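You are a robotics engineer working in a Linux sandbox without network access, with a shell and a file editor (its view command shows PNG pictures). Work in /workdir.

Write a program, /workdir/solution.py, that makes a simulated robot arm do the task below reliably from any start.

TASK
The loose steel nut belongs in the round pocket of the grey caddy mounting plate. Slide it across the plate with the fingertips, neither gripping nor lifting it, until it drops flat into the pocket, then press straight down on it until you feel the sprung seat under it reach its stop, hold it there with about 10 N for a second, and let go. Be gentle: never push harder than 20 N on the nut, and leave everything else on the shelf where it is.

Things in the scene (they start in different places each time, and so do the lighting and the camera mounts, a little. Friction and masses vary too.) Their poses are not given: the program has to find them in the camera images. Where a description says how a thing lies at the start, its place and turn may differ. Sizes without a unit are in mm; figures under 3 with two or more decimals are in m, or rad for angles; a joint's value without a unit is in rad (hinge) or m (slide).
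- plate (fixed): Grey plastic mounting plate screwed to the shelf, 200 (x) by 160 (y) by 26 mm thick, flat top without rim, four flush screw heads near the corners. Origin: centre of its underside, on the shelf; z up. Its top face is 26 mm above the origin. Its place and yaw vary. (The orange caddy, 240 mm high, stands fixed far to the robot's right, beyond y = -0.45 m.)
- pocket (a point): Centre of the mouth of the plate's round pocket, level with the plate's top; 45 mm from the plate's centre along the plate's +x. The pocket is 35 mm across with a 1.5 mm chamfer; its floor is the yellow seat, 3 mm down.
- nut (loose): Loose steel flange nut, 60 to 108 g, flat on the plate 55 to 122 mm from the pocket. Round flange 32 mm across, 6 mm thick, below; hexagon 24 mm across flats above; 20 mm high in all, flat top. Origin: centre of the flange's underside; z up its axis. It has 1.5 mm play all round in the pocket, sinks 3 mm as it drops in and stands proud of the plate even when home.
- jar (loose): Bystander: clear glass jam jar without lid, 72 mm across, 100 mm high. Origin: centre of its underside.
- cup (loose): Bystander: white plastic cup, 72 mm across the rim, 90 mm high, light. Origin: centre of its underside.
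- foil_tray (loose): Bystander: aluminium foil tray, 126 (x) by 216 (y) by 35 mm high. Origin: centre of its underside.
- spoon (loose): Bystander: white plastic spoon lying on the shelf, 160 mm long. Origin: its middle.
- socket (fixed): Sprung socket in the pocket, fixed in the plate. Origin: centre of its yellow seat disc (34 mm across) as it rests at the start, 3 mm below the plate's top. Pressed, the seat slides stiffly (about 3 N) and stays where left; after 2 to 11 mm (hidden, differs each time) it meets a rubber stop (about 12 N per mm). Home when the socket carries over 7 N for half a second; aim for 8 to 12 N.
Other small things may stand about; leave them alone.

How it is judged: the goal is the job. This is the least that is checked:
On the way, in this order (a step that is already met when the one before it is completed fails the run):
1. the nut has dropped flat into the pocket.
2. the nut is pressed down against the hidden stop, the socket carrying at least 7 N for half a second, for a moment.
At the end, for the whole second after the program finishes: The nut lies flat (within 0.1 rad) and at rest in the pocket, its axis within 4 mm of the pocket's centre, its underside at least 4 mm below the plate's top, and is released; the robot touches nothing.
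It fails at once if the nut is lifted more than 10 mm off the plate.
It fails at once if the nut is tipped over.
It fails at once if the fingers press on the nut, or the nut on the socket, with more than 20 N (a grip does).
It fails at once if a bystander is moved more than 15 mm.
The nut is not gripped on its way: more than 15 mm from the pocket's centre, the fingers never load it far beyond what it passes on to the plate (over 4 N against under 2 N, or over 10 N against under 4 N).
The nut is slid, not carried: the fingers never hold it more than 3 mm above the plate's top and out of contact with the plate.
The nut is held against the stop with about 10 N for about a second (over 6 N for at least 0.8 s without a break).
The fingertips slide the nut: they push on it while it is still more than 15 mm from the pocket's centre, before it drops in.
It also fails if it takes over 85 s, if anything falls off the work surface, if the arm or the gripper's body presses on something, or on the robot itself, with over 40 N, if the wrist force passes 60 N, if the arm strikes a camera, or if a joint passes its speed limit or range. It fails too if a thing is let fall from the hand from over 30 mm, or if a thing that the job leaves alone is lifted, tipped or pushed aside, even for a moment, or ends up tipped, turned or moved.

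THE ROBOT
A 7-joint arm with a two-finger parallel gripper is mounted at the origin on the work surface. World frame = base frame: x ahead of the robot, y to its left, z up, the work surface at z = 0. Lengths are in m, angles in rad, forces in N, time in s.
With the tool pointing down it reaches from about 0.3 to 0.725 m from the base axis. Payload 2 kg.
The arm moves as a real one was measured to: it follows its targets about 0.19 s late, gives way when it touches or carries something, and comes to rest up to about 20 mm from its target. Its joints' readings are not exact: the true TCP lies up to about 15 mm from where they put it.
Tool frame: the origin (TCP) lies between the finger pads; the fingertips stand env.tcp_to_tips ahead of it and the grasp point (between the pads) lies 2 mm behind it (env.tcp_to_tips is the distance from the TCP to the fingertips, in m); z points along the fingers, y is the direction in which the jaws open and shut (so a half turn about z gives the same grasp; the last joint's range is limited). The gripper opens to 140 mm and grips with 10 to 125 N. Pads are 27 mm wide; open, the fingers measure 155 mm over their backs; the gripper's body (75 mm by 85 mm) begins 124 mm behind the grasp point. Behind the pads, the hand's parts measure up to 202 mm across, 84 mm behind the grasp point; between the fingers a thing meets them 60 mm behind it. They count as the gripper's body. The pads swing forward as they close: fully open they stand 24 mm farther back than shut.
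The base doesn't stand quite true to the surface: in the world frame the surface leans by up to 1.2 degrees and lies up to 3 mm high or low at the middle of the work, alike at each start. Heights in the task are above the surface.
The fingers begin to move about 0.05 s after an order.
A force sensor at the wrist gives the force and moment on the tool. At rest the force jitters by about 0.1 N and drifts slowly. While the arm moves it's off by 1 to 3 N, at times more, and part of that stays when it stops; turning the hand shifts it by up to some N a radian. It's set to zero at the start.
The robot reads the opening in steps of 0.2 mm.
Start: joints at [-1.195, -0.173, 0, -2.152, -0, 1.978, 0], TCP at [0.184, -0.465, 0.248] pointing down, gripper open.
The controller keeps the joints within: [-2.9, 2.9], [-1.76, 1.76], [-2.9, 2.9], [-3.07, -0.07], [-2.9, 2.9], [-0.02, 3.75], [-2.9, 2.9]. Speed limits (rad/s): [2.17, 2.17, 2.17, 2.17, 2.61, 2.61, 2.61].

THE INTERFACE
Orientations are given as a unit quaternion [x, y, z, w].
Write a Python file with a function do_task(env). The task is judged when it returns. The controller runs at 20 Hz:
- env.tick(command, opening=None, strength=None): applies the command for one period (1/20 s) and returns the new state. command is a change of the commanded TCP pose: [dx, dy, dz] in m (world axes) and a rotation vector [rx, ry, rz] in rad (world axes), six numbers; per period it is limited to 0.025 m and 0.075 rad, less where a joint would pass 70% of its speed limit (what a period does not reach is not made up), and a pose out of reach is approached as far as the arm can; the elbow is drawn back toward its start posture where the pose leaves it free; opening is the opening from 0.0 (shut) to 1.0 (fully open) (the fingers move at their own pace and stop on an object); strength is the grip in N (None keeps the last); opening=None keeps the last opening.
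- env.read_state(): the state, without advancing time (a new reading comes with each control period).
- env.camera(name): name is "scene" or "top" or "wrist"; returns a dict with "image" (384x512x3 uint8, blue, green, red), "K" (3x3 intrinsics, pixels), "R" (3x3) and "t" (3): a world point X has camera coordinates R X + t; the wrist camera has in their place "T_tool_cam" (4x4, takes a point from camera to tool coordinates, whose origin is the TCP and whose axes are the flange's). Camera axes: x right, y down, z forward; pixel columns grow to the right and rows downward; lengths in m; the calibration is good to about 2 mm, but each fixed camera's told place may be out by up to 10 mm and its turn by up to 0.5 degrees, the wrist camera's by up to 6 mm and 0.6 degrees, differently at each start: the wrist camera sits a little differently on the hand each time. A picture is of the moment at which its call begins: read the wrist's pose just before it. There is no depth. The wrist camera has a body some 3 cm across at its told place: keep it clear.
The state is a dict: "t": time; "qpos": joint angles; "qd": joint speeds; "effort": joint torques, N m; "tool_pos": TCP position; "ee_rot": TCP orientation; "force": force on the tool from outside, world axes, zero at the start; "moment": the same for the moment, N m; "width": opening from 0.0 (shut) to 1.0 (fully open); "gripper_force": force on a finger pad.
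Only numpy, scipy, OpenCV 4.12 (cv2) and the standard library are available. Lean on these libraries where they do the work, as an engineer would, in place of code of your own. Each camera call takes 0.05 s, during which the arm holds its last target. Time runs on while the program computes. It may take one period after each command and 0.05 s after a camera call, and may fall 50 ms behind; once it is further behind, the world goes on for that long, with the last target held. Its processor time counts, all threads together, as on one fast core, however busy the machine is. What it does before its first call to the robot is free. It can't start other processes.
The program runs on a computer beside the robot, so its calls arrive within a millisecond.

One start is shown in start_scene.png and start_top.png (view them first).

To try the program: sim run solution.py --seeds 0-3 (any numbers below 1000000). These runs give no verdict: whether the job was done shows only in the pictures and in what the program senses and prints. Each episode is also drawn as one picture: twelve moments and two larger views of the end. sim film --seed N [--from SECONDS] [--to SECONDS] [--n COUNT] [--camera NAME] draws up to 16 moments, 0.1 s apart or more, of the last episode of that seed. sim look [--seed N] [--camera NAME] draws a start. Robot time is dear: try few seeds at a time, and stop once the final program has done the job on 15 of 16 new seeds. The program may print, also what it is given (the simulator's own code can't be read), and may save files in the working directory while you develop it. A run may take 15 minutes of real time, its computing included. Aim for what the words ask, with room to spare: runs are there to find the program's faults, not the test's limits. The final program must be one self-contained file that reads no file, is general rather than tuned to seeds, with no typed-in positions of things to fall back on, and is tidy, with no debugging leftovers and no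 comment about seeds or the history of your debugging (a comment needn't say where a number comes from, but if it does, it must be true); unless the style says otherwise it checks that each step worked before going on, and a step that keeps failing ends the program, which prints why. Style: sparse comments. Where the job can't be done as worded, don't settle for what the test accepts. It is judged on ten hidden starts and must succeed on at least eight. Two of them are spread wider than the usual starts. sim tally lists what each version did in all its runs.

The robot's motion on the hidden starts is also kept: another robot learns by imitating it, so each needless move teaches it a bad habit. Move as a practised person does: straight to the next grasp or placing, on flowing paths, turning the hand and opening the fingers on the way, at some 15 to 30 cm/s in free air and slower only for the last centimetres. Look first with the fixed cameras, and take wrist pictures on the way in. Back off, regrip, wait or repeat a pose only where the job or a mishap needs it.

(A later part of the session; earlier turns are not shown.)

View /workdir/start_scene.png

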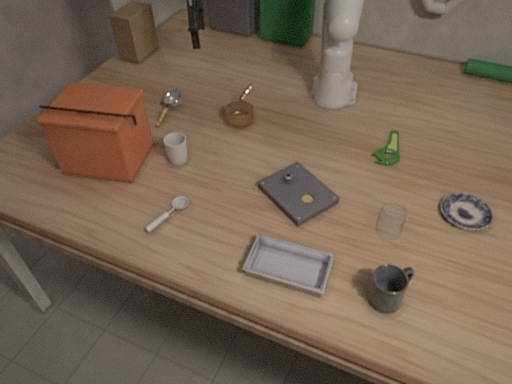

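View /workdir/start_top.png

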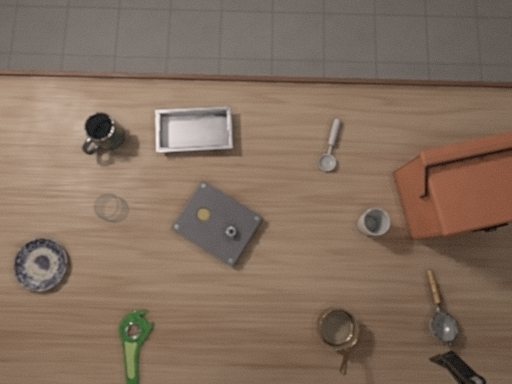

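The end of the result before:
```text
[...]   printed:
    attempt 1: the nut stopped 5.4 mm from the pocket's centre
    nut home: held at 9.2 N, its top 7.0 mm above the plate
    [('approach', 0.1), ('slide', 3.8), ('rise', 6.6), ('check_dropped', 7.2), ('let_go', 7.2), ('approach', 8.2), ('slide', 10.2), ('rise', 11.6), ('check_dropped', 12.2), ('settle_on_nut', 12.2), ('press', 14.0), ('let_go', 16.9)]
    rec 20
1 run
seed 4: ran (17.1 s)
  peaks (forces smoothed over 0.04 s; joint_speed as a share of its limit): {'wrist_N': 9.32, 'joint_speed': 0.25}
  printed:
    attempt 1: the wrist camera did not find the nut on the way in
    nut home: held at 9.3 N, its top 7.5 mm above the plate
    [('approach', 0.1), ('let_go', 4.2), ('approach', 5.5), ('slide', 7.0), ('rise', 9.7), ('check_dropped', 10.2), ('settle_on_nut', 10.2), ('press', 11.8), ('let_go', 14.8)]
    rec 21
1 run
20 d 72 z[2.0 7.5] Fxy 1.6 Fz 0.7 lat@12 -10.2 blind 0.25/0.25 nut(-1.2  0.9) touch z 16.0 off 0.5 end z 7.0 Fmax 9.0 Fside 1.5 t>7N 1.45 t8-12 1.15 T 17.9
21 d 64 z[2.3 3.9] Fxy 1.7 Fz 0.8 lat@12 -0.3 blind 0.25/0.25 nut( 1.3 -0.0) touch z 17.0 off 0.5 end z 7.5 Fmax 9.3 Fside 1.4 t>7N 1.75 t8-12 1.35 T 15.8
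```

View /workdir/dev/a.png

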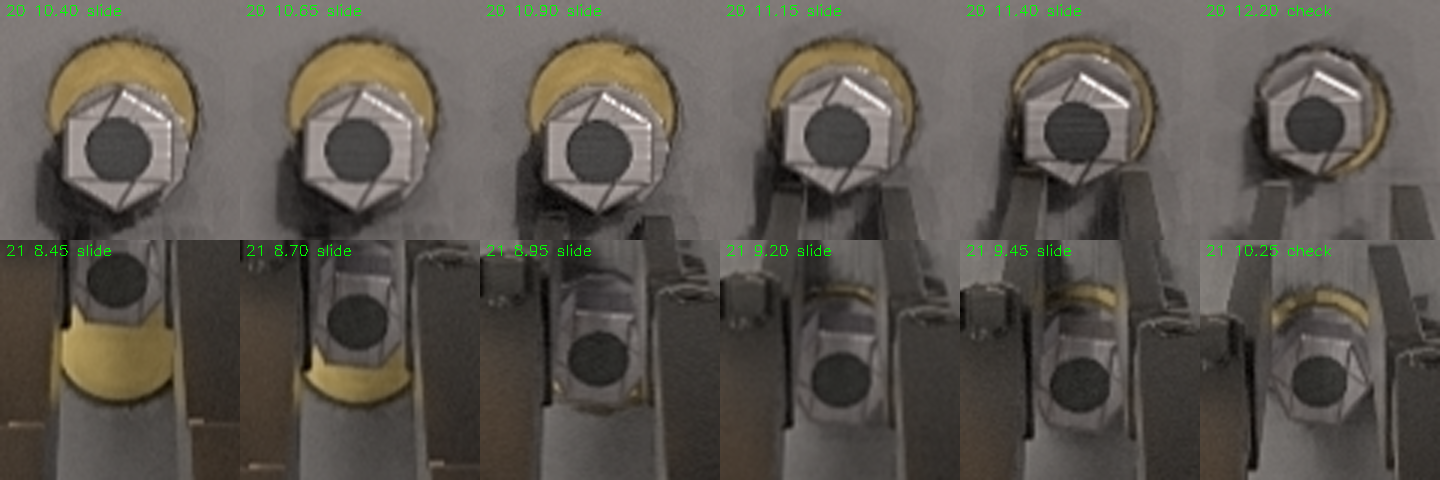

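```bash
cd /workdir && wc -l solution.py && cat solution.py
```

```bash
cd /workdir && sim run solution.py --seeds 200-203
```

```text
594 solution.py
"""Slide the flange nut into the plate's pocket and press it home.

The fingers, left a slit apart, nest the nut's round flange and push it low down. The wrist camera tracks the
plate's screws and rim and, through the slit, the seat and the nut's dark centre. The plate's frame has its
origin at the pocket's mouth.
"""
from collections import deque

import cv2
import numpy as np
from scipy.ndimage import center_of_mass, map_coordinates
from scipy.optimize import least_squares
from scipy.spatial.transform import Rotation

PLATE_HALF = np.array([0.100, 0.080])
PLATE_TOP = 0.026
POCKET_X, SCREW_INSET = 0.045, 0.012
SEAT_RADIUS, SEAT_DEPTH = 0.017, 0.003
NUT_HEIGHT, SPOT_RADIUS = 0.020, 0.0068
SEATED_HEIGHT = NUT_HEIGHT - SEAT_DEPTH
PAD_HALF_WIDTH, PAD_THICKNESS, STROKE = 0.0127, 0.0066, 0.141  # As the wrist camera sees them.
SWING = 0.024

PERIOD, LAG = 0.05, 0.19
SLIT_OPENING, RELEASE_OPENING, PRESS_OPENING = 0.125, 0.17, 0.02
PUSH_HEIGHT, CLEAR_HEIGHT = 0.0027, 0.027
STAND_OFF, FLANGE_LEAD, HEXAGON_LEAD = 0.039, 0.027, 0.0235  # From the fingertips' centre to the nut's.
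IN_POCKET = 0.003
PRESS_FORCE, HOLD_TIME = 9.6, 1.15
NEAR_REACH, WIDE_REACH = 0.007, 0.04
ATTEMPTS = 4
UP = np.array([0.0, 0.0, 1.0])


class Mishap(Exception):
    """A step did not work."""


def pose(position, rotvec=(0, 0, 0)):
    T = np.eye(4)
    T[:3, :3] = cv2.Rodrigues(np.array(rotvec, float))[0]
    T[:3, 3] = position
    return T


def apply(T, points):
    return points @ T[:3, :3].T + T[:3, 3]


def project(K, T, points):
    p = apply(T, points) @ K.T
    return p[..., :2] / p[..., 2:]


def unit(vector):
    return vector / max(np.linalg.norm(vector), 1e-9)


def limit(vector, size):
    return unit(vector) * min(np.linalg.norm(vector), size)


def bearing(vector):
    return np.arctan2(vector[1], vector[0])


def circle(count):
    angle = np.arange(count) * 2 * np.pi / count
    return np.c_[np.cos(angle), np.sin(angle), np.zeros(count)]


def grid(*axes):
    return np.stack(np.meshgrid(*axes), -1).reshape(-1, len(axes))


def outline(corners, spacing):
    """Points and tangents along a polyline."""
    points, tangents = [], []
    for a, b in zip(corners[:-1], corners[1:]):
        count = max(int(np.linalg.norm(b - a) / spacing), 2)
        points.append(np.linspace(a, b, count + 2)[1:-1])
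        tangents.append(np.tile(unit(b - a), (count, 1)))
    return np.vstack(points), np.vstack(tangents)


def plate_model():
    """The rim's and the seat's edges; the warmer colour lies to the right of each tangent, seen from above."""
    corners = PLATE_HALF * np.array([[1, 1], [-1, 1], [-1, -1], [1, -1], [1, 1]]) - [POCKET_X, 0]
    rim, tangents = outline(np.c_[corners, np.zeros(5)], 0.006)
    ring = circle(30)
    points = np.vstack([rim, SEAT_RADIUS * ring - SEAT_DEPTH * UP])
    return points, np.vstack([tangents, np.cross(ring, UP)]), np.arange(len(points)) >= len(rim)


def slot_template():
    """Responds to a screw's dark slot, which runs along the plate's x, against the rest of its head."""
    x, y = np.meshgrid(*[np.arange(-14, 15) * SLOT_STEP] * 2)
    slot = cv2.GaussianBlur(np.float32((abs(x) < 0.0041) & (abs(y) < 0.0009)), (0, 0), 1)
    head = np.hypot(x, y) < 0.0054
    return np.float32(head / head.sum() - slot / slot.sum())


EDGE_POINTS, EDGE_TANGENTS, ON_SEAT = plate_model()
# The plate's two short edges are bevelled and catch the light, so they count for little.
EDGE_WEIGHTS = np.where(ON_SEAT, 0.6, np.where(EDGE_TANGENTS[:, 0] != 0, 0.35, 0.08))
SCREWS = np.c_[grid([-1, 1], [-1, 1]) * (PLATE_HALF - SCREW_INSET) - [POCKET_X, 0], np.zeros(4)]
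SLOT_STEP = 0.0004
SLOT = slot_template()


def sample(channel, uv):
    return map_coordinates(channel, [uv[..., 1], uv[..., 0]], order=1)


def brightness(image):
    return cv2.GaussianBlur(cv2.cvtColor(image, cv2.COLOR_BGR2GRAY).astype(np.float32), (0, 0), 0.6)


def warmth(image):
    """Near zero on the grey plate, high on the wood and the seat, in light or shade."""
    b, g, r = cv2.split(image.astype(np.float32))
    return cv2.GaussianBlur((r + g - 2 * b) / (r + g + b + 15), (0, 0), 0.7)


def image_normals(K, T, points, tangents):
    uv = project(K, T, points)
    along = project(K, T, points + 1e-4 * tangents) - uv
    along /= np.linalg.norm(along, axis=1, keepdims=True)
    return uv, np.c_[-along[:, 1], along[:, 0]]


def slopes(channel, uv, normals, reach):
    """Rise of a channel over two pixels, at half-pixel steps along each normal."""
    steps = np.arange(-reach - 1, reach + 1.1, 0.5)
    profile = sample(channel, uv[:, None] + steps[:, None] * normals[:, None])
    return profile[:, 4:] - profile[:, :-4]


def first_edges(slope, uv, normals):
    """Sub-pixel place and strength of the first clear peak of each row of slopes."""
    a, b, c = slope[:, :-2], slope[:, 1:-1], slope[:, 2:]
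    peak = (b >= a) & (b > c) & (b > 0.45 * slope.max(1, keepdims=True))
    index = peak.argmax(1)
    a, b, c = (part[np.arange(len(uv)), index] for part in (a, b, c))
    offset = 0.5 * (index - peak.shape[1] // 2) + 0.25 * (c - a) / np.maximum(2 * b - a - c, 1e-6)
    return uv + offset[:, None] * normals, np.where(peak.any(1), b, 0)


def fit_pose(K, prior, cov, points, edges, normals, weights, scale):
    """Robust fit of model points to image edges: the pose, its covariance and the misfits in pixels."""
    whiten = np.linalg.cholesky(np.linalg.inv(cov)).T

    def misfit(x):
        return ((project(K, prior @ pose(x[:3], x[3:]), points) - edges) * normals).sum(1)

    fit = least_squares(lambda x: np.r_[weights * np.arcsinh(misfit(x) / scale), whiten @ x], np.zeros(6),
                        method="lm", x_scale=np.sqrt(np.diag(cov)), ftol=1e-3, max_nfev=60)
    return prior @ pose(fit.x[:3], fit.x[3:]), np.linalg.inv(fit.jac.T @ fit.jac), np.abs(misfit(fit.x))


def plate_contrast(K, T, warm, visible, points, tangents, gap):
    """Mean step in warmth across the plate's edges, for each placing of the model's points."""
    inner, outer = (project(K, T, points + side * gap * np.cross(tangents, UP)) for side in (-1, 1))
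    step = (sample(warm, outer) - sample(warm, inner)).clip(-0.15, 0.15)
    return (step * sample(visible, inner) * sample(visible, outer)).mean(-1)


def find_screws(K, T, grey, visible):
    """The screws in view, each as two edge measurements: along the picture's rows and along its columns."""
    span = np.arange(-24, 25) * SLOT_STEP
    points, pixels = [], []
    for screw in SCREWS:
        if sample(visible, project(K, T, screw + 0.006 * circle(8))).min() < 0.99:
            continue
        patch = sample(grey, project(K, T, screw + grid(span, span, [0.0]))).reshape(len(span), -1)
        score = cv2.matchTemplate(np.log(patch + 5), SLOT, cv2.TM_CCORR)
        if score[1:-1, 1:-1].max() == score.max() > 0.13:
            peak = center_of_mass((score - 0.85 * score.max()).clip(0))
            row, column = (np.array(peak) - len(score) // 2) * SLOT_STEP
            points += [screw] * 2
            pixels += [project(K, T, screw + [column, row, 0])] * 2
    return np.reshape(points, (-1, 3)), np.reshape(pixels, (-1, 2)), np.tile(np.eye(2), (len(points) // 2, 1))


def fit_plate(K, prior, cov, image, visible, rim_suffices=False):
    """Lock on with the blurred colour edges, then refine with the sharp brightness edges and the screws."""
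    warm, grey = warmth(image), brightness(image)
    tint = cv2.GaussianBlur(image[..., 2].astype(np.float32) - image[..., 0], (0, 0), 0.6)
    T = prior
    for reach, coarse in ((7, True), (4, False), (2.5, False)):
        uv, normals = image_normals(K, T, EDGE_POINTS, EDGE_TANGENTS)
        if coarse:
            slope = 100 * slopes(warm, uv, normals, reach)
        else:
            slope = slopes(grey, uv, normals, reach)
            slope[~ON_SEAT] = np.hypot(slope, 0.7 * slopes(tint, uv, normals, reach))[~ON_SEAT]
        edges, strength = first_edges(slope, uv, normals)
        good = strength > 6
        for spot in (uv, edges - 2 * normals, edges + 2 * normals):
            good &= sample(visible, spot) > 0.99
        screws = find_screws(K, T, grey, visible)
        found = [np.vstack(pair) for pair in zip((EDGE_POINTS[good], edges[good], normals[good]), screws)]
        weights = np.r_[np.full(good.sum(), 0.4) if coarse else EDGE_WEIGHTS[good], np.full(len(screws[0]), 2.0)]
        T, fitted, misfit = fit_pose(K, prior, cov, *found, weights, 2.0 if coarse else 0.5)
    agree = misfit < 1.2
    landmarks = np.r_[ON_SEAT[good], np.ones(len(screws[0]), bool)]
    pinned = rim_suffices or weights @ (agree & landmarks) > 3.5
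    return (T, fitted) if pinned and agree.sum() >= 12 and np.average(agree, weights=weights) > 0.7 else None


def survey(shot):
    """The plate's pose in the world and the nut's place on it, from the top camera."""
    K, image = shot["K"], shot["image"]
    world = np.vstack([np.c_[shot["R"], shot["t"]], [0, 0, 0, 1]])
    warm, visible = warmth(image), np.ones(image.shape[:2], np.float32)

    def rings(channel, T, centres, radius, count):
        return sample(channel, project(K, T, centres + radius * circle(count)[:, None]))

    centres = grid(np.arange(0.25, 0.85, 0.005), np.arange(-0.42, 0.42, 0.005), [PLATE_TOP])
    seatlike = rings(warm, world, centres, 0.008, 3).min(0) - rings(warm, world, centres, 0.028, 6).max(0)
    yaws = np.radians(np.arange(0, 360, 3))
    turns = Rotation.from_euler("z", yaws[:, None]).as_matrix().transpose(0, 2, 1)
    centres = centres[np.argsort(-seatlike)[:8]]
    placings = centres[:, None, None] + EDGE_POINTS[::2] @ turns
    contrast = plate_contrast(K, world, warm, visible, placings, EDGE_TANGENTS[::2] @ turns, 0.007)
    if contrast.max() < 0.05:
        raise Mishap("the top camera does not show the plate")
    place, turn = np.unravel_index(contrast.argmax(), contrast.shape)
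    T = world @ pose(centres[place], yaws[turn] * UP)
    refined = fit_plate(K, T, np.diag([0.005, 0.005, 0.001, 1e-4, 1e-4, 0.04]) ** 2, image, visible)
    T = refined[0] if refined else T

    xs, ys = (np.arange(0.01 - half, half - 0.01, 0.0015) for half in PLATE_HALF)
    centres = grid(xs - POCKET_X, ys, [NUT_HEIGHT])
    level = np.log(brightness(image) + 5)
    # The nut's top is a ring brighter than its dark centre and, unlike a shadow's edge, than the plate around it.
    top = np.sort(rings(level, T, centres, 0.010, 12), 0)[:8].mean(0)
    around = np.median(rings(level, T, centres, 0.018, 12), 0)
    darkness = top - rings(level, T, centres, 0.002, 3).mean(0)
    nutlike = darkness + np.minimum(top - around, darkness)
    if darkness[nutlike.argmax()] < 0.1:
        raise Mishap("the top camera does not show the nut on the plate")
    return np.linalg.inv(world) @ T, centres[nutlike.argmax()] * [1, 1, 0]


def calibrate_wrist(shot, tcp_to_tips):
    """The tool's pose in the wrist camera's frame, from the outlines of the open pads."""
    K, T = shot["K"], np.linalg.inv(shot["T_tool_cam"])
    x, y, z = PAD_HALF_WIDTH, STROKE / 2, tcp_to_tips - SWING
    back = y + PAD_THICKNESS
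    pad = np.array([[-x, back, z - 0.04], [-x, back, z], [-x, y, z], [x, y, z], [x, y, z - 0.03]])
    sides = [outline(corners, 0.002) for corners in (pad[::-1], pad * [1, -1, 1])]
    points, tangents = (np.vstack(part) for part in zip(*sides))
    grey = brightness(shot["image"])
    level = np.log(grey + 5)
    _, normals = image_normals(K, T, points, tangents)
    span = np.linspace(-0.009, 0.009, 19)
    shifts = grid(span, span, span[::3])
    uv = project(K, T, points[::2] + shifts[:, None])
    contrast = sample(level, uv + 1.5 * normals[::2]) - sample(level, uv - 1.5 * normals[::2])
    T = T @ pose(shifts[contrast.clip(-0.5, 0.5).mean(1).argmax()])
    uv = project(K, T, points)
    edges, strength = first_edges(slopes(grey, uv, normals, 3), uv, normals)
    good = strength > 6
    # The pads' long edges shine at this grazing angle; the tips' edges are sharp.
    weights = np.where(tangents[:, 2] == 0, 0.8, 0.1)
    cov = np.diag([0.004] * 3 + [0.005] * 3) ** 2
    T, _, misfit = fit_pose(K, T, cov, points[good], edges[good], normals[good], weights[good], 0.4)
    if weights[good] @ (misfit < 1.0) < 0.5 * weights.sum():
        raise Mishap("the wrist camera does not show the finger pads")
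    return T


def view_past_fingers(K, T, shape, opening):
    """1 where the picture is clear of the nearly shut fingers, else 0."""
    finger = np.array([[0.0, 0.018], [0.0085, 0.018], [0.0085, -0.028], [0.0175, -0.034], [0.0155, -0.055],
                       [0.0305, -0.055], [0.065, -0.145], [0.007, -0.145], [-0.0015, -0.05]])
    finger[finger[:, 1] > -0.1, 0] += opening * STROKE / 2
    visible = np.ones(shape, np.float32)
    for side, x in grid([-1, 1], [-0.014, 0, 0.014]):
        uv = project(K, T, np.c_[np.full(len(finger), x), finger * [side, 1]])
        cv2.fillPoly(visible, [uv.round().astype(np.int32)], 0)
    return cv2.erode(visible, np.ones((3, 3)))


def find_nut(K, T, image, visible, guess, height, reach):
    """The centre of the dark spot on the nut's top, as a place on the plate, or None."""
    level, ring = np.log(brightness(image) + 5), circle(16)
    centre = guess + height * UP
    for half, step in ((reach, 0.001), (0.001, 0.0002)):
        span = np.arange(-half, half + step / 2, step)
        centres = centre + grid(span, span, [0.0])
        inner, outer, middle = (project(K, T, centres[:, None] + offsets) for offsets in (
            (SPOT_RADIUS - 0.0011) * ring, (SPOT_RADIUS + 0.0011) * ring, 0.0025 * ring[::4]))
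        seen, inside, core = sample(visible, outer), sample(level, inner), sample(level, middle).mean(1, keepdims=True)
        # Unlike a shadow, the spot is evenly dark and has a sharp rim all round.
        rim = sample(level, outer) - np.maximum(inside, core) - 0.5 * np.abs(inside - core)
        count = np.maximum(seen.sum(1), 12)
        likeness = (rim.clip(-0.25, 0.25) * seen).sum(1) / count / 0.25
        best = np.argmax(likeness + (rim.clip(-0.7, 0.7) * seen).sum(1) / count)
        centre = centres[best]
    return centre * [1, 1, 0] if likeness[best] > (0.55 if reach <= NEAR_REACH else 0.75) else None


class Arm:
    """Leads the fingertips along a smooth reference and servos out the arm's friction and sag."""

    def __init__(self, env):
        self.env = env
        self.state = env.read_state()
        tool = self.tool()
        self.heading, self.turn_rate = bearing(tool[:3, 0]), 0.0
        self.turn_due = np.zeros(3)
        self.forces = deque([self.state["force"]], maxlen=16)
        self.anchor()

    def tool(self):
        return pose(self.state["tool_pos"], Rotation.from_quat(self.state["ee_rot"]).as_rotvec())

    def tips(self):
        return apply(self.tool(), self.env.tcp_to_tips * UP)

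    def anchor(self):
        """Restart the reference from where the fingertips are."""
        self.reference = self.tips()
        self.velocity, self.error, self.trim, self.move_due = np.zeros((4, 3))
        self.time = self.state["t"] - PERIOD
        self.history = deque([np.r_[self.time, self.reference, self.heading]], maxlen=12)

    def drive(self, velocity, heading=None, opening=None, servo=True):
        """One control period at a wished velocity; without the servo the arm stays soft."""
        self.state = self.env.read_state()
        now = self.state["t"]
        dt, self.time = min(now - self.time, 2 * PERIOD), now
        self.velocity += limit(velocity - self.velocity, 0.7 * dt)
        wished = 0.0 if heading is None else np.clip(2.5 * (heading - self.heading), -1.15, 1.15)
        self.turn_rate += np.clip(wished - self.turn_rate, -3 * dt, 3 * dt)

        past = np.array(self.history)
        expected = np.array([np.interp(now - LAG + np.array([-0.08, 0, 0.08]), past[:, 0], column).mean()
                             for column in past[:, 1:].T])
        error = expected[:3] - self.tips()
        trim = 0.6 * error + 0.07 * (error - self.error) / dt
        downward = Rotation.from_euler("xz", [np.pi, expected[3]])
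        askew = (downward * Rotation.from_quat(self.state["ee_rot"]).inv()).as_rotvec()
        self.move_due += self.velocity * dt + servo * (trim - self.trim + 3.3 * error * dt)
        self.turn_due += (self.turn_rate * UP + servo * 0.6 * askew) * dt
        self.error, self.trim = error, trim

        self.reference = self.reference + self.velocity * dt
        self.heading += self.turn_rate * dt
        self.history.append(np.r_[now + PERIOD, self.reference, self.heading])
        move, turn = limit(self.move_due, 0.024), limit(self.turn_due, 0.073)
        self.move_due -= move
        self.turn_due -= turn
        self.state = self.env.tick(np.r_[move, turn], opening)
        self.forces.append(self.state["force"])

    def force(self, count):
        return np.median(list(self.forces)[-count:], axis=0)


class Tracker:
    """Follows the plate, in the frame of the arm's own readings, and the nut on it."""

    def __init__(self, env):
        self.env = env
        self.plate, self.nut = survey(env.camera("top"))
        shot = env.camera("wrist")
        self.K, self.mount = shot["K"], calibrate_wrist(shot, env.tcp_to_tips)
        self.cov = np.diag([0.02, 0.02, 0.01, 0.02, 0.02, 0.03]) ** 2
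        self.looked = self.plate_seen = self.nut_seen = -np.inf

    def to_world(self, point):
        return apply(self.plate, point)

    def to_plate(self, point):
        return apply(np.linalg.inv(self.plate), point)

    def due(self, arm):
        return arm.state["t"] - self.looked > 0.22

    def look(self, arm, nut_guess, nut_height=NUT_HEIGHT, reach=NEAR_REACH):
        """Update from one wrist picture; true if it showed the nut."""
        arm.state = self.env.read_state()
        image = self.env.camera("wrist")["image"]
        self.looked = arm.state["t"]
        world = self.mount @ np.linalg.inv(arm.tool())
        T = guess = world @ self.plate

        visible = view_past_fingers(self.K, self.mount, image.shape[:2], arm.state["width"])
        locked = self.looked - self.plate_seen < 1.0
        if not locked:
            span = np.linspace(-0.036, 0.036, 25)
            shifts = grid(span, span, [0.0])
            placings = EDGE_POINTS[::2] + shifts[:, None]
            contrast = plate_contrast(self.K, T, warmth(image), visible, placings, EDGE_TANGENTS[::2], 0.005)
            guess = T @ pose(shifts[contrast.argmax()])
        bare = visible.copy()
        body = nut_guess + np.vstack([0.020 * circle(12), 0.017 * circle(12) + NUT_HEIGHT * UP])
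        cv2.fillConvexPoly(bare, cv2.convexHull(project(self.K, guess, body).round().astype(np.int32)), 0)
        speed = np.linalg.norm(arm.velocity)
        self.cov = self.cov + np.diag([0.0005 + 0.015 * speed] * 3 + [0.001 + 0.02 * speed] * 3) ** 2
        fit = fit_plate(self.K, guess, self.cov, image, bare, rim_suffices=locked)
        if fit:
            T, self.cov = fit
            self.plate, self.plate_seen = np.linalg.inv(world) @ T, self.looked

        nut = find_nut(self.K, T, image, visible, nut_guess, nut_height, reach)
        if nut is None or self.looked - self.plate_seen > 1.0:
            return False
        self.nut, self.nut_seen = nut, self.looked
        return True


def pace(offset):
    distance = np.linalg.norm(offset)
    return min(0.27, 0.015 + 1.9 * distance, distance / (2 * PERIOD))


def approach(arm, eye):
    """Swoop down behind the nut with the slit facing the pocket; returns the direction to push in."""
    began = closing = arm.state["t"]
    ahead, azimuth = -unit(eye.nut), bearing(eye.to_world(eye.nut))

    def heading_for(side):
        return azimuth + (bearing(eye.plate[:3, :3] @ ahead * side) - azimuth + np.pi) % (2 * np.pi) - np.pi

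    sides = [side for side in (1, -1) if abs(heading_for(side) - azimuth) < 2.2]
    side = min(sides, key=lambda side: abs(heading_for(side) - arm.heading))
    while arm.state["t"] - began < 9:
        if np.linalg.norm(eye.nut) > 0.02:
            ahead = -unit(eye.nut)
        goal = eye.to_world(eye.nut - STAND_OFF * ahead + PUSH_HEIGHT * UP)
        heading, offset = heading_for(side), goal - arm.reference
        sure = eye.nut_seen > began
        if sure and np.linalg.norm(offset) < 0.002:
            return ahead
        if not sure or abs(heading - arm.heading) > 0.25:
            offset[2] += 0.045
        if sure or np.linalg.norm(offset) > 0.005:
            closing = arm.state["t"]
        elif arm.state["t"] - closing > 1.0:
            break
        arm.drive(unit(offset * [1, 1, 0.35]) * pace(offset), heading, SLIT_OPENING)
        if np.linalg.norm(offset[:2]) < 0.12 and eye.due(arm):
            eye.look(arm, eye.nut)
        if eye.to_plate(arm.tips())[2] < 0.03 and arm.force(2)[2] - arm.force(16)[2] > 5:
            raise Mishap("the fingers landed on something behind the nut")
    raise Mishap("the wrist camera did not find the nut on the way in")


def slide(arm, eye, ahead):
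    """Push the nested nut into the pocket, steering by the pictures."""
    aside = np.cross(UP, ahead)
    start, lead, sway, height = eye.nut, FLANGE_LEAD, 0.0, PUSH_HEIGHT
    began = moving = arm.state["t"]
    rest, top_speed = arm.force(10), 0.005
    while arm.state["t"] - began < 10:
        # The sinking flange may pass under the tips, so they go on as far as the hexagon.
        goal = -min(lead, HEXAGON_LEAD) * ahead - sway * aside + height * UP
        tips, offset = eye.to_plate(arm.tips()), goal - eye.to_plate(arm.reference)
        left, onward = (goal - tips) @ ahead, offset @ ahead
        load = eye.plate[:3, :3].T @ (arm.force(3) - rest)
        if onward > 0.0005:
            moving = arm.state["t"]
        if left < 0.0004 or (left < 0.004 and (-load @ ahead > 2.5 or arm.state["t"] - moving > 0.25)):
            return
        if np.linalg.norm(load) > 7:
            raise Mishap("the nut jammed on its way")
        if arm.state["t"] - max(eye.nut_seen, began) > 2.5:
            raise Mishap("lost sight of the nut while pushing it")
        if load[2] > 2.0:  # The tips are rubbing on the plate or on top of the flange.
            height = min(max(height, tips[2]) + 0.0003, PUSH_HEIGHT + 0.005)
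        if tips[2] < height + 0.003:
            top_speed = min(top_speed + 0.004, 0.05)
        speed = min(top_speed, 1.8 * onward + 0.008, onward / (2 * PERIOD))
        arm.drive(eye.plate[:3, :3] @ (speed * ahead + limit(3.5 * (offset - onward * ahead), 0.015)))

        if eye.due(arm):
            guess = eye.nut + ahead * max(lead - (eye.nut - eye.to_plate(arm.tips())) @ ahead, 0)
            if eye.look(arm, guess):
                gap = eye.nut - eye.to_plate(arm.tips())
                if abs(gap @ aside) > 0.009 or gap @ ahead < 0.015:
                    raise Mishap("the nut slipped past the fingers")
                # Close to the pocket the nut tilts in, which shifts its top.
                if (eye.nut - start) @ ahead > 0.003 and np.linalg.norm(eye.nut) > 0.012:
                    sway += 0.5 * (gap @ aside - sway)
                    lead += 0.6 * (gap @ ahead - lead)
    raise Mishap("the push did not reach the pocket")


def rise(arm, eye, ahead):
    """Ease the fingers off the nut and draw them up past its top."""
    began = arm.state["t"]
    arm.anchor()
    goal = eye.to_plate(arm.reference) * [1, 1, 0] - 0.004 * ahead + (CLEAR_HEIGHT + 0.002) * UP
    while eye.to_plate(arm.tips())[2] < NUT_HEIGHT:
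        if arm.state["t"] - began > 4:
            raise Mishap("the fingers would not rise clear of the nut")
        arm.drive(limit((eye.to_world(goal) - arm.reference) * [7, 7, 3.5], 0.08), opening=RELEASE_OPENING)


def check_dropped(arm, eye):
    if not any(eye.look(arm, np.zeros(3), SEATED_HEIGHT) for _ in range(3)):
        raise Mishap("the nut is not to be seen in the pocket")
    if np.linalg.norm(eye.nut) > IN_POCKET:
        raise Mishap(f"the nut stopped {1000 * np.linalg.norm(eye.nut):.1f} mm from the pocket's centre")


def settle_on_nut(arm, eye):
    """Shut the fingers over the nut and lower them until they feel it; returns the unloaded force reading."""
    began, rest = arm.state["t"], arm.force(16)
    while arm.state["t"] - began < 6:
        tips, reference = eye.to_plate(arm.tips()), eye.to_plate(arm.reference)
        if tips[2] > SEATED_HEIGHT + 0.003:
            rest = arm.force(16)
        elif arm.force(2)[2] - rest[2] > 1.3:
            return rest
        if tips[2] < 0.001:
            break
        across = (eye.nut - reference) * [1, 1, 0]
        astray = np.linalg.norm((eye.nut - tips)[:2])
        if np.linalg.norm(across) > 0.008 or astray > 0.012:
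            climb = max(3 * (CLEAR_HEIGHT - reference[2]), -0.1)
        elif astray > 0.003 and reference[2] < SEATED_HEIGHT + 0.004:
            climb = -0.002
        else:
            climb = -np.clip(2 * (reference[2] - SEATED_HEIGHT), 0.014, 0.1)
        arm.drive(eye.plate[:3, :3] @ (limit(4 * across, 0.06) + climb * UP), opening=PRESS_OPENING)
    raise Mishap("the fingertips did not meet the top of the nut")


def press(arm, eye, rest):
    """Sink the seat to its stop and hold the force there, yielding to sideways force."""
    began = slack = arm.state["t"]
    while arm.state["t"] - slack < HOLD_TIME:
        force = arm.force(2) - rest
        if force[2] < PRESS_FORCE - 1.2:
            slack = arm.state["t"]
        if np.linalg.norm(force) > 16 or arm.state["t"] - began > 8:
            raise Mishap("the pressing force did not settle")
        coming = force[2] + 1.5 * (arm.force(2)[2] - arm.force(8)[2])
        sink = min(0.004 * (PRESS_FORCE - coming), 0.02)
        arm.drive(0.002 * force * [1, 1, 0] - sink * UP, servo=False)
    top = eye.to_plate(arm.tips())[2]
    if top > SEATED_HEIGHT:
        raise Mishap("the nut did not sink under the press")
    print(f"nut home: held at {force[2]:.1f} N, its top {1000 * top:.1f} mm above the plate")


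def let_go(arm, eye, opening=None):
    """Lift straight off and come to rest above the plate."""
    began = arm.state["t"]
    arm.anchor()
    while (left := 0.07 - eye.to_plate(arm.reference)[2]) > 0.003 and arm.state["t"] - began < 3:
        arm.drive(min(0.15, 4 * left) * UP, opening=opening)
    for _ in range(4):
        arm.drive(np.zeros(3), opening=opening)


def search(arm, eye):
    """Look for the nut again; if the fingers hide it, draw them out of the camera's way."""
    began = arm.state["t"]
    goal = eye.to_world(eye.nut + 0.07 * UP) + 0.045 * arm.tool()[:3, 0]
    while not (eye.due(arm) and eye.look(arm, eye.nut, reach=WIDE_REACH)) and arm.state["t"] - began < 2.5:
        offset = goal - arm.reference
        arm.drive(unit(offset) * pace(offset))


def do_task(env):
    try:
        eye = Tracker(env)
    except Mishap as mishap:
        print(f"stopped: {mishap}")
        return
    arm = Arm(env)
    for attempt in range(1, ATTEMPTS + 1):
        try:
            if np.linalg.norm(eye.nut) > IN_POCKET:
                ahead = approach(arm, eye)
                slide(arm, eye, ahead)
                rise(arm, eye, ahead)
                check_dropped(arm, eye)
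            press(arm, eye, settle_on_nut(arm, eye))
            let_go(arm, eye)
            return
        except Mishap as mishap:
            print(f"attempt {attempt}: {mishap}")
            let_go(arm, eye, RELEASE_OPENING)
            if attempt < ATTEMPTS:
                search(arm, eye)
    print("stopped: the nut is not home")
```

```text
seed 200: ran (14.75 s)
  peaks (forces smoothed over 0.04 s; joint_speed as a share of its limit): {'wrist_N': 10.58, 'joint_speed': 0.36}
  printed:
    nut home: held at 10.2 N, its top 8.8 mm above the plate
seed 201: ran (14.45 s)
  peaks (forces smoothed over 0.04 s; joint_speed as a share of its limit): {'wrist_N': 10.49, 'joint_speed': 0.26}
  printed:
    nut home: held at 9.8 N, its top 10.2 mm above the plate
seed 202: ran (13.35 s)
  peaks (forces smoothed over 0.04 s; joint_speed as a share of its limit): {'wrist_N': 10.28, 'joint_speed': 0.25}
  printed:
    nut home: held at 10.2 N, its top 13.1 mm above the plate
seed 203: ran (13.65 s)
  peaks (forces smoothed over 0.04 s; joint_speed as a share of its limit): {'wrist_N': 10.5, 'joint_speed': 0.27}
  printed:
    nut home: held at 10.1 N, its top 10.2 mm above the plate
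seed 200 drawn, picture: /workdir/pics/film_68_200.png
seed 201 drawn, picture: /workdir/pics/film_68_201.png
seed 202 drawn, picture: /workdir/pics/film_68_202.png
seed 203 drawn, picture: /workdir/pics/film_68_203.png
4 run
```

View /workdir/pics/film_68_200.png

```bash
cd /workdir && sim run solution.py --seeds 204-207
```

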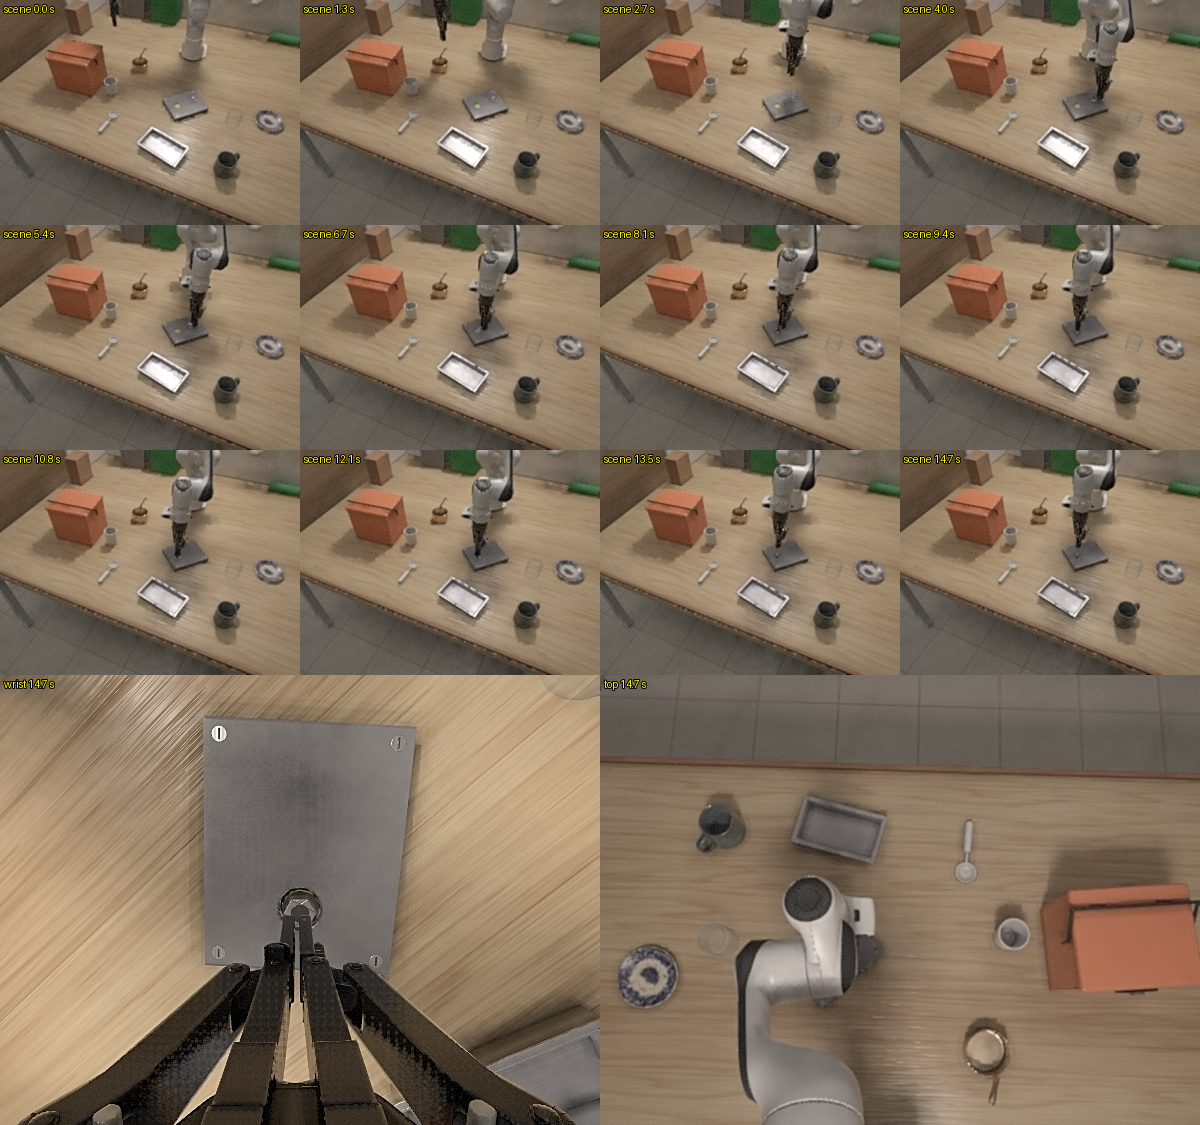

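```text
seed 204: ran (15.15 s)
  peaks (forces smoothed over 0.04 s; joint_speed as a share of its limit): {'wrist_N': 9.57, 'joint_speed': 0.34}
  printed:
    nut home: held at 9.4 N, its top 7.7 mm above the plate
seed 205: ran (14.9 s)
  peaks (forces smoothed over 0.04 s; joint_speed as a share of its limit): {'wrist_N': 10.5, 'joint_speed': 0.32}
  printed:
    nut home: held at 9.3 N, its top 6.2 mm above the plate
seed 206: ran (14.3 s)
  peaks (forces smoothed over 0.04 s; joint_speed as a share of its limit): {'wrist_N': 10.08, 'joint_speed': 0.26}
  printed:
    nut home: held at 9.8 N, its top 12.7 mm above the plate
seed 207: ran (13.6 s)
  peaks (forces smoothed over 0.04 s; joint_speed as a share of its limit): {'wrist_N': 9.82, 'joint_speed': 0.26}
  printed:
    nut home: held at 9.9 N, its top 8.7 mm above the plate
seed 204 drawn, picture: /workdir/pics/film_72_204.png
seed 205 drawn, picture: /workdir/pics/film_72_205.png
seed 206 drawn, picture: /workdir/pics/film_72_206.png
seed 207 drawn, picture: /workdir/pics/film_72_207.png
4 run
```

```bash
cd /workdir && sim run solution.py --seeds 208-211 && sim run solution.py --seeds 212-215
```

```text
seed 208: ran (13.9 s)
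  peaks (forces smoothed over 0.04 s; joint_speed as a share of its limit): {'wrist_N': 9.91, 'joint_speed': 0.26}
  printed:
    nut home: held at 10.0 N, its top 14.3 mm above the plate
seed 209: ran (14.7 s)
  peaks (forces smoothed over 0.04 s; joint_speed as a share of its limit): {'wrist_N': 9.89, 'joint_speed': 0.41}
  printed:
    nut home: held at 9.6 N, its top 12.1 mm above the plate
seed 210: ran (13.6 s)
  peaks (forces smoothed over 0.04 s; joint_speed as a share of its limit): {'wrist_N': 10.71, 'joint_speed': 0.5}
  printed:
    nut home: held at 10.2 N, its top 9.3 mm above the plate
seed 211: ran (13.35 s)
  peaks (forces smoothed over 0.04 s; joint_speed as a share of its limit): {'wrist_N': 9.72, 'joint_speed': 0.47}
  printed:
    nut home: held at 9.7 N, its top 10.3 mm above the plate
seed 208 drawn, picture: /workdir/pics/film_76_208.png
seed 209 drawn, picture: /workdir/pics/film_76_209.png
seed 210 drawn, picture: /workdir/pics/film_76_210.png
seed 211 drawn, picture: /workdir/pics/film_76_211.png
4 run
seed 212: ran (13.55 s)
  peaks (forces smoothed over 0.04 s; joint_speed as a share of its limit): {'wrist_N': 10.49, 'joint_speed': 0.25}
  printed:
    nut home: held at 10.0 N, its top 10.5 mm above the plate
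seed 213: ran (14.9 s)
  peaks (forces smoothed over 0.04 s; joint_speed as a share of its limit): {'wrist_N': 10.46, 'joint_speed': 0.26}
  printed:
    nut home: held at 9.9 N, its top 6.6 mm above the plate
seed 214: ran (14.1 s)
  peaks (forces smoothed over 0.04 s; joint_speed as a share of its limit): {'wrist_N': 10.26, 'joint_speed': 0.26}
  printed:
    nut home: held at 9.6 N, its top 5.6 mm above the plate
seed 215: ran (12.7 s)
  peaks (forces smoothed over 0.04 s; joint_speed as a share of its limit): {'wrist_N': 10.59, 'joint_speed': 0.33}
  printed:
    nut home: held at 9.5 N, its top 11.2 mm above the plate
seed 212 drawn, picture: /workdir/pics/film_80_212.png
seed 213 drawn, picture: /workdir/pics/film_80_213.png
seed 214 drawn, picture: /workdir/pics/film_80_214.png
seed 215 drawn, picture: /workdir/pics/film_80_215.png
4 run
```

```bash
cd /workdir && sim tally | tail -30; python3 - <<'E'
import cv2,glob,numpy as np
t=[];u=[]
for s in range(200,216):
    im=cv2.imread(glob.glob(f'pics/film_*_{s}.png')[0])
    c=cv2.resize(im[675+170:675+290,240:360],(300,300),interpolation=cv2.INTER_CUBIC)
    cv2.putText(c,str(s),(5,20),0,0.7,(0,255,255),2); t.append(c)
    a=im[0:225,0:300].copy(); b=im[450:675,900:1200].copy(); cv2.putText(a,str(s),(5,40),0,0.7,(0,255,255),2); u.append(np.hstack([a,b]))
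cv2.imwrite('dev/a.png',np.vstack([np.hstack(t[i:i+4]) for i in range(0,16,4)]))
u+= [np.zeros_like(u[0])]*2
cv2.imwrite('dev/b.png',np.vstack([np.hstack(u[i:i+3]) for i in range(0,18,3)]))
E
```

View /workdir/dev/a.png

View /workdir/dev/b.png

```text
versions 1-1: 12 runs
version 2, dev/e1.py: 1 runs, on seeds 2; peak wrist force 2 N, highest fall 0 mm, largest shift of a thing to be left alone 0 mm
version 3, dev/run.py: 1 runs, on seeds 2; peak wrist force 11 N, highest fall 0 mm, largest shift of a thing to be left alone 0 mm
version 4, dev/run.py: 2 runs, on seeds 9-10; peak wrist force 16 N, highest fall 0 mm, largest shift of a thing to be left alone 0 mm
version 5, dev/cal.py: 1 runs, on seeds 5; peak wrist force 4 N, highest fall 0 mm, largest shift of a thing to be left alone 0 mm
version 6, dev/run.py: 2 runs, on seeds 9-10; peak wrist force 10 N, highest fall 0 mm, largest shift of a thing to be left alone 0 mm
version 7, dev/run.py: 5 runs, on seeds 0-1,6-8; peak wrist force 11 N, highest fall 0 mm, largest shift of a thing to be left alone 0 mm
version 8, dev/run.py: 4 runs, on seeds 1,3-5; peak wrist force 11 N, highest fall 0 mm, largest shift of a thing to be left alone 0 mm
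version 9, dev/snap.py: 28 runs, on seeds 100-127; peak wrist force 0 N, highest fall 0 mm, largest shift of a thing to be left alone 0 mm
version 10, dev/run.py: 6 runs, on seeds 101,106,111-112,117,127; peak wrist force 12 N, highest fall 0 mm, largest shift of a thing to be left alone 0 mm
version 11, dev/runA.py: 1 runs, on seeds 3; peak wrist force 9 N, highest fall 0 mm, largest shift of a thing to be left alone 0 mm
version 12, dev/runB.py: 1 runs, on seeds 4; peak wrist force 9 N, highest fall 0 mm, largest shift of a thing to be left alone 0 mm
version 13, solution.py as it stands: 16 runs, on seeds 200-215; peak wrist force 11 N, highest fall 0 mm, largest shift of a thing to be left alone 0 mm
```

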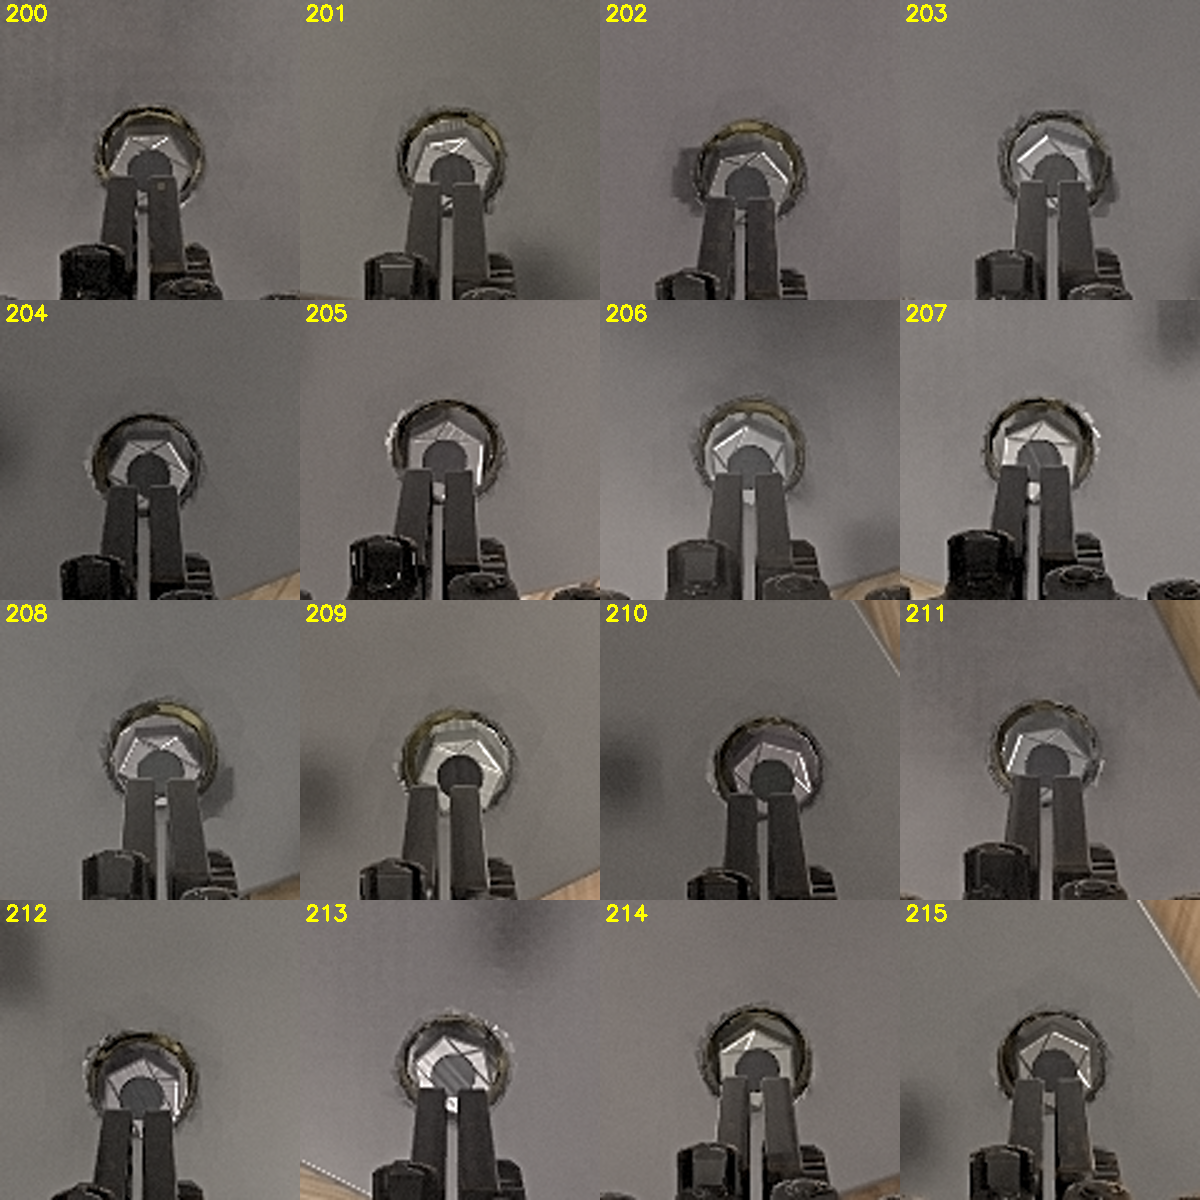

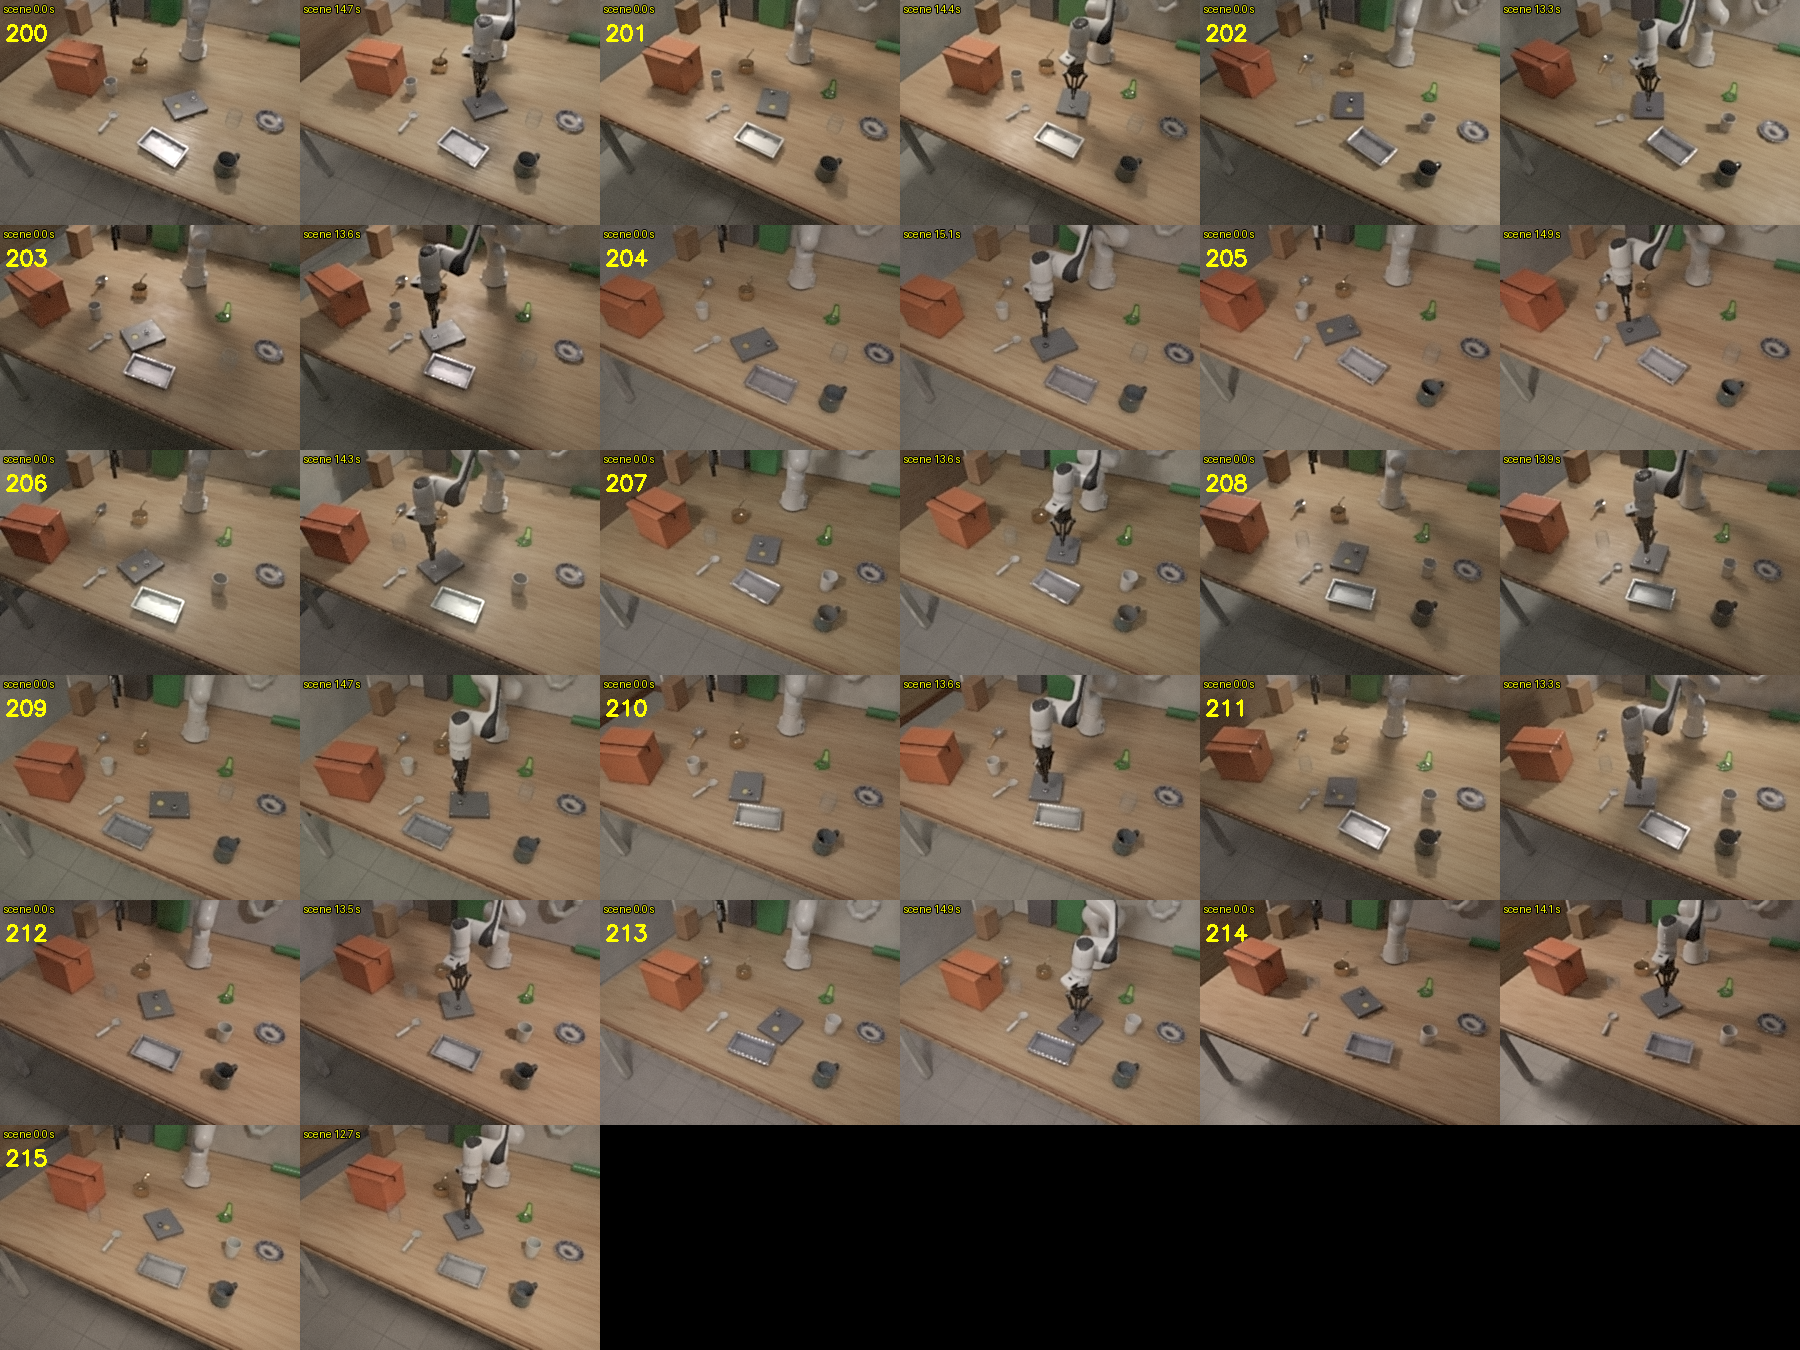

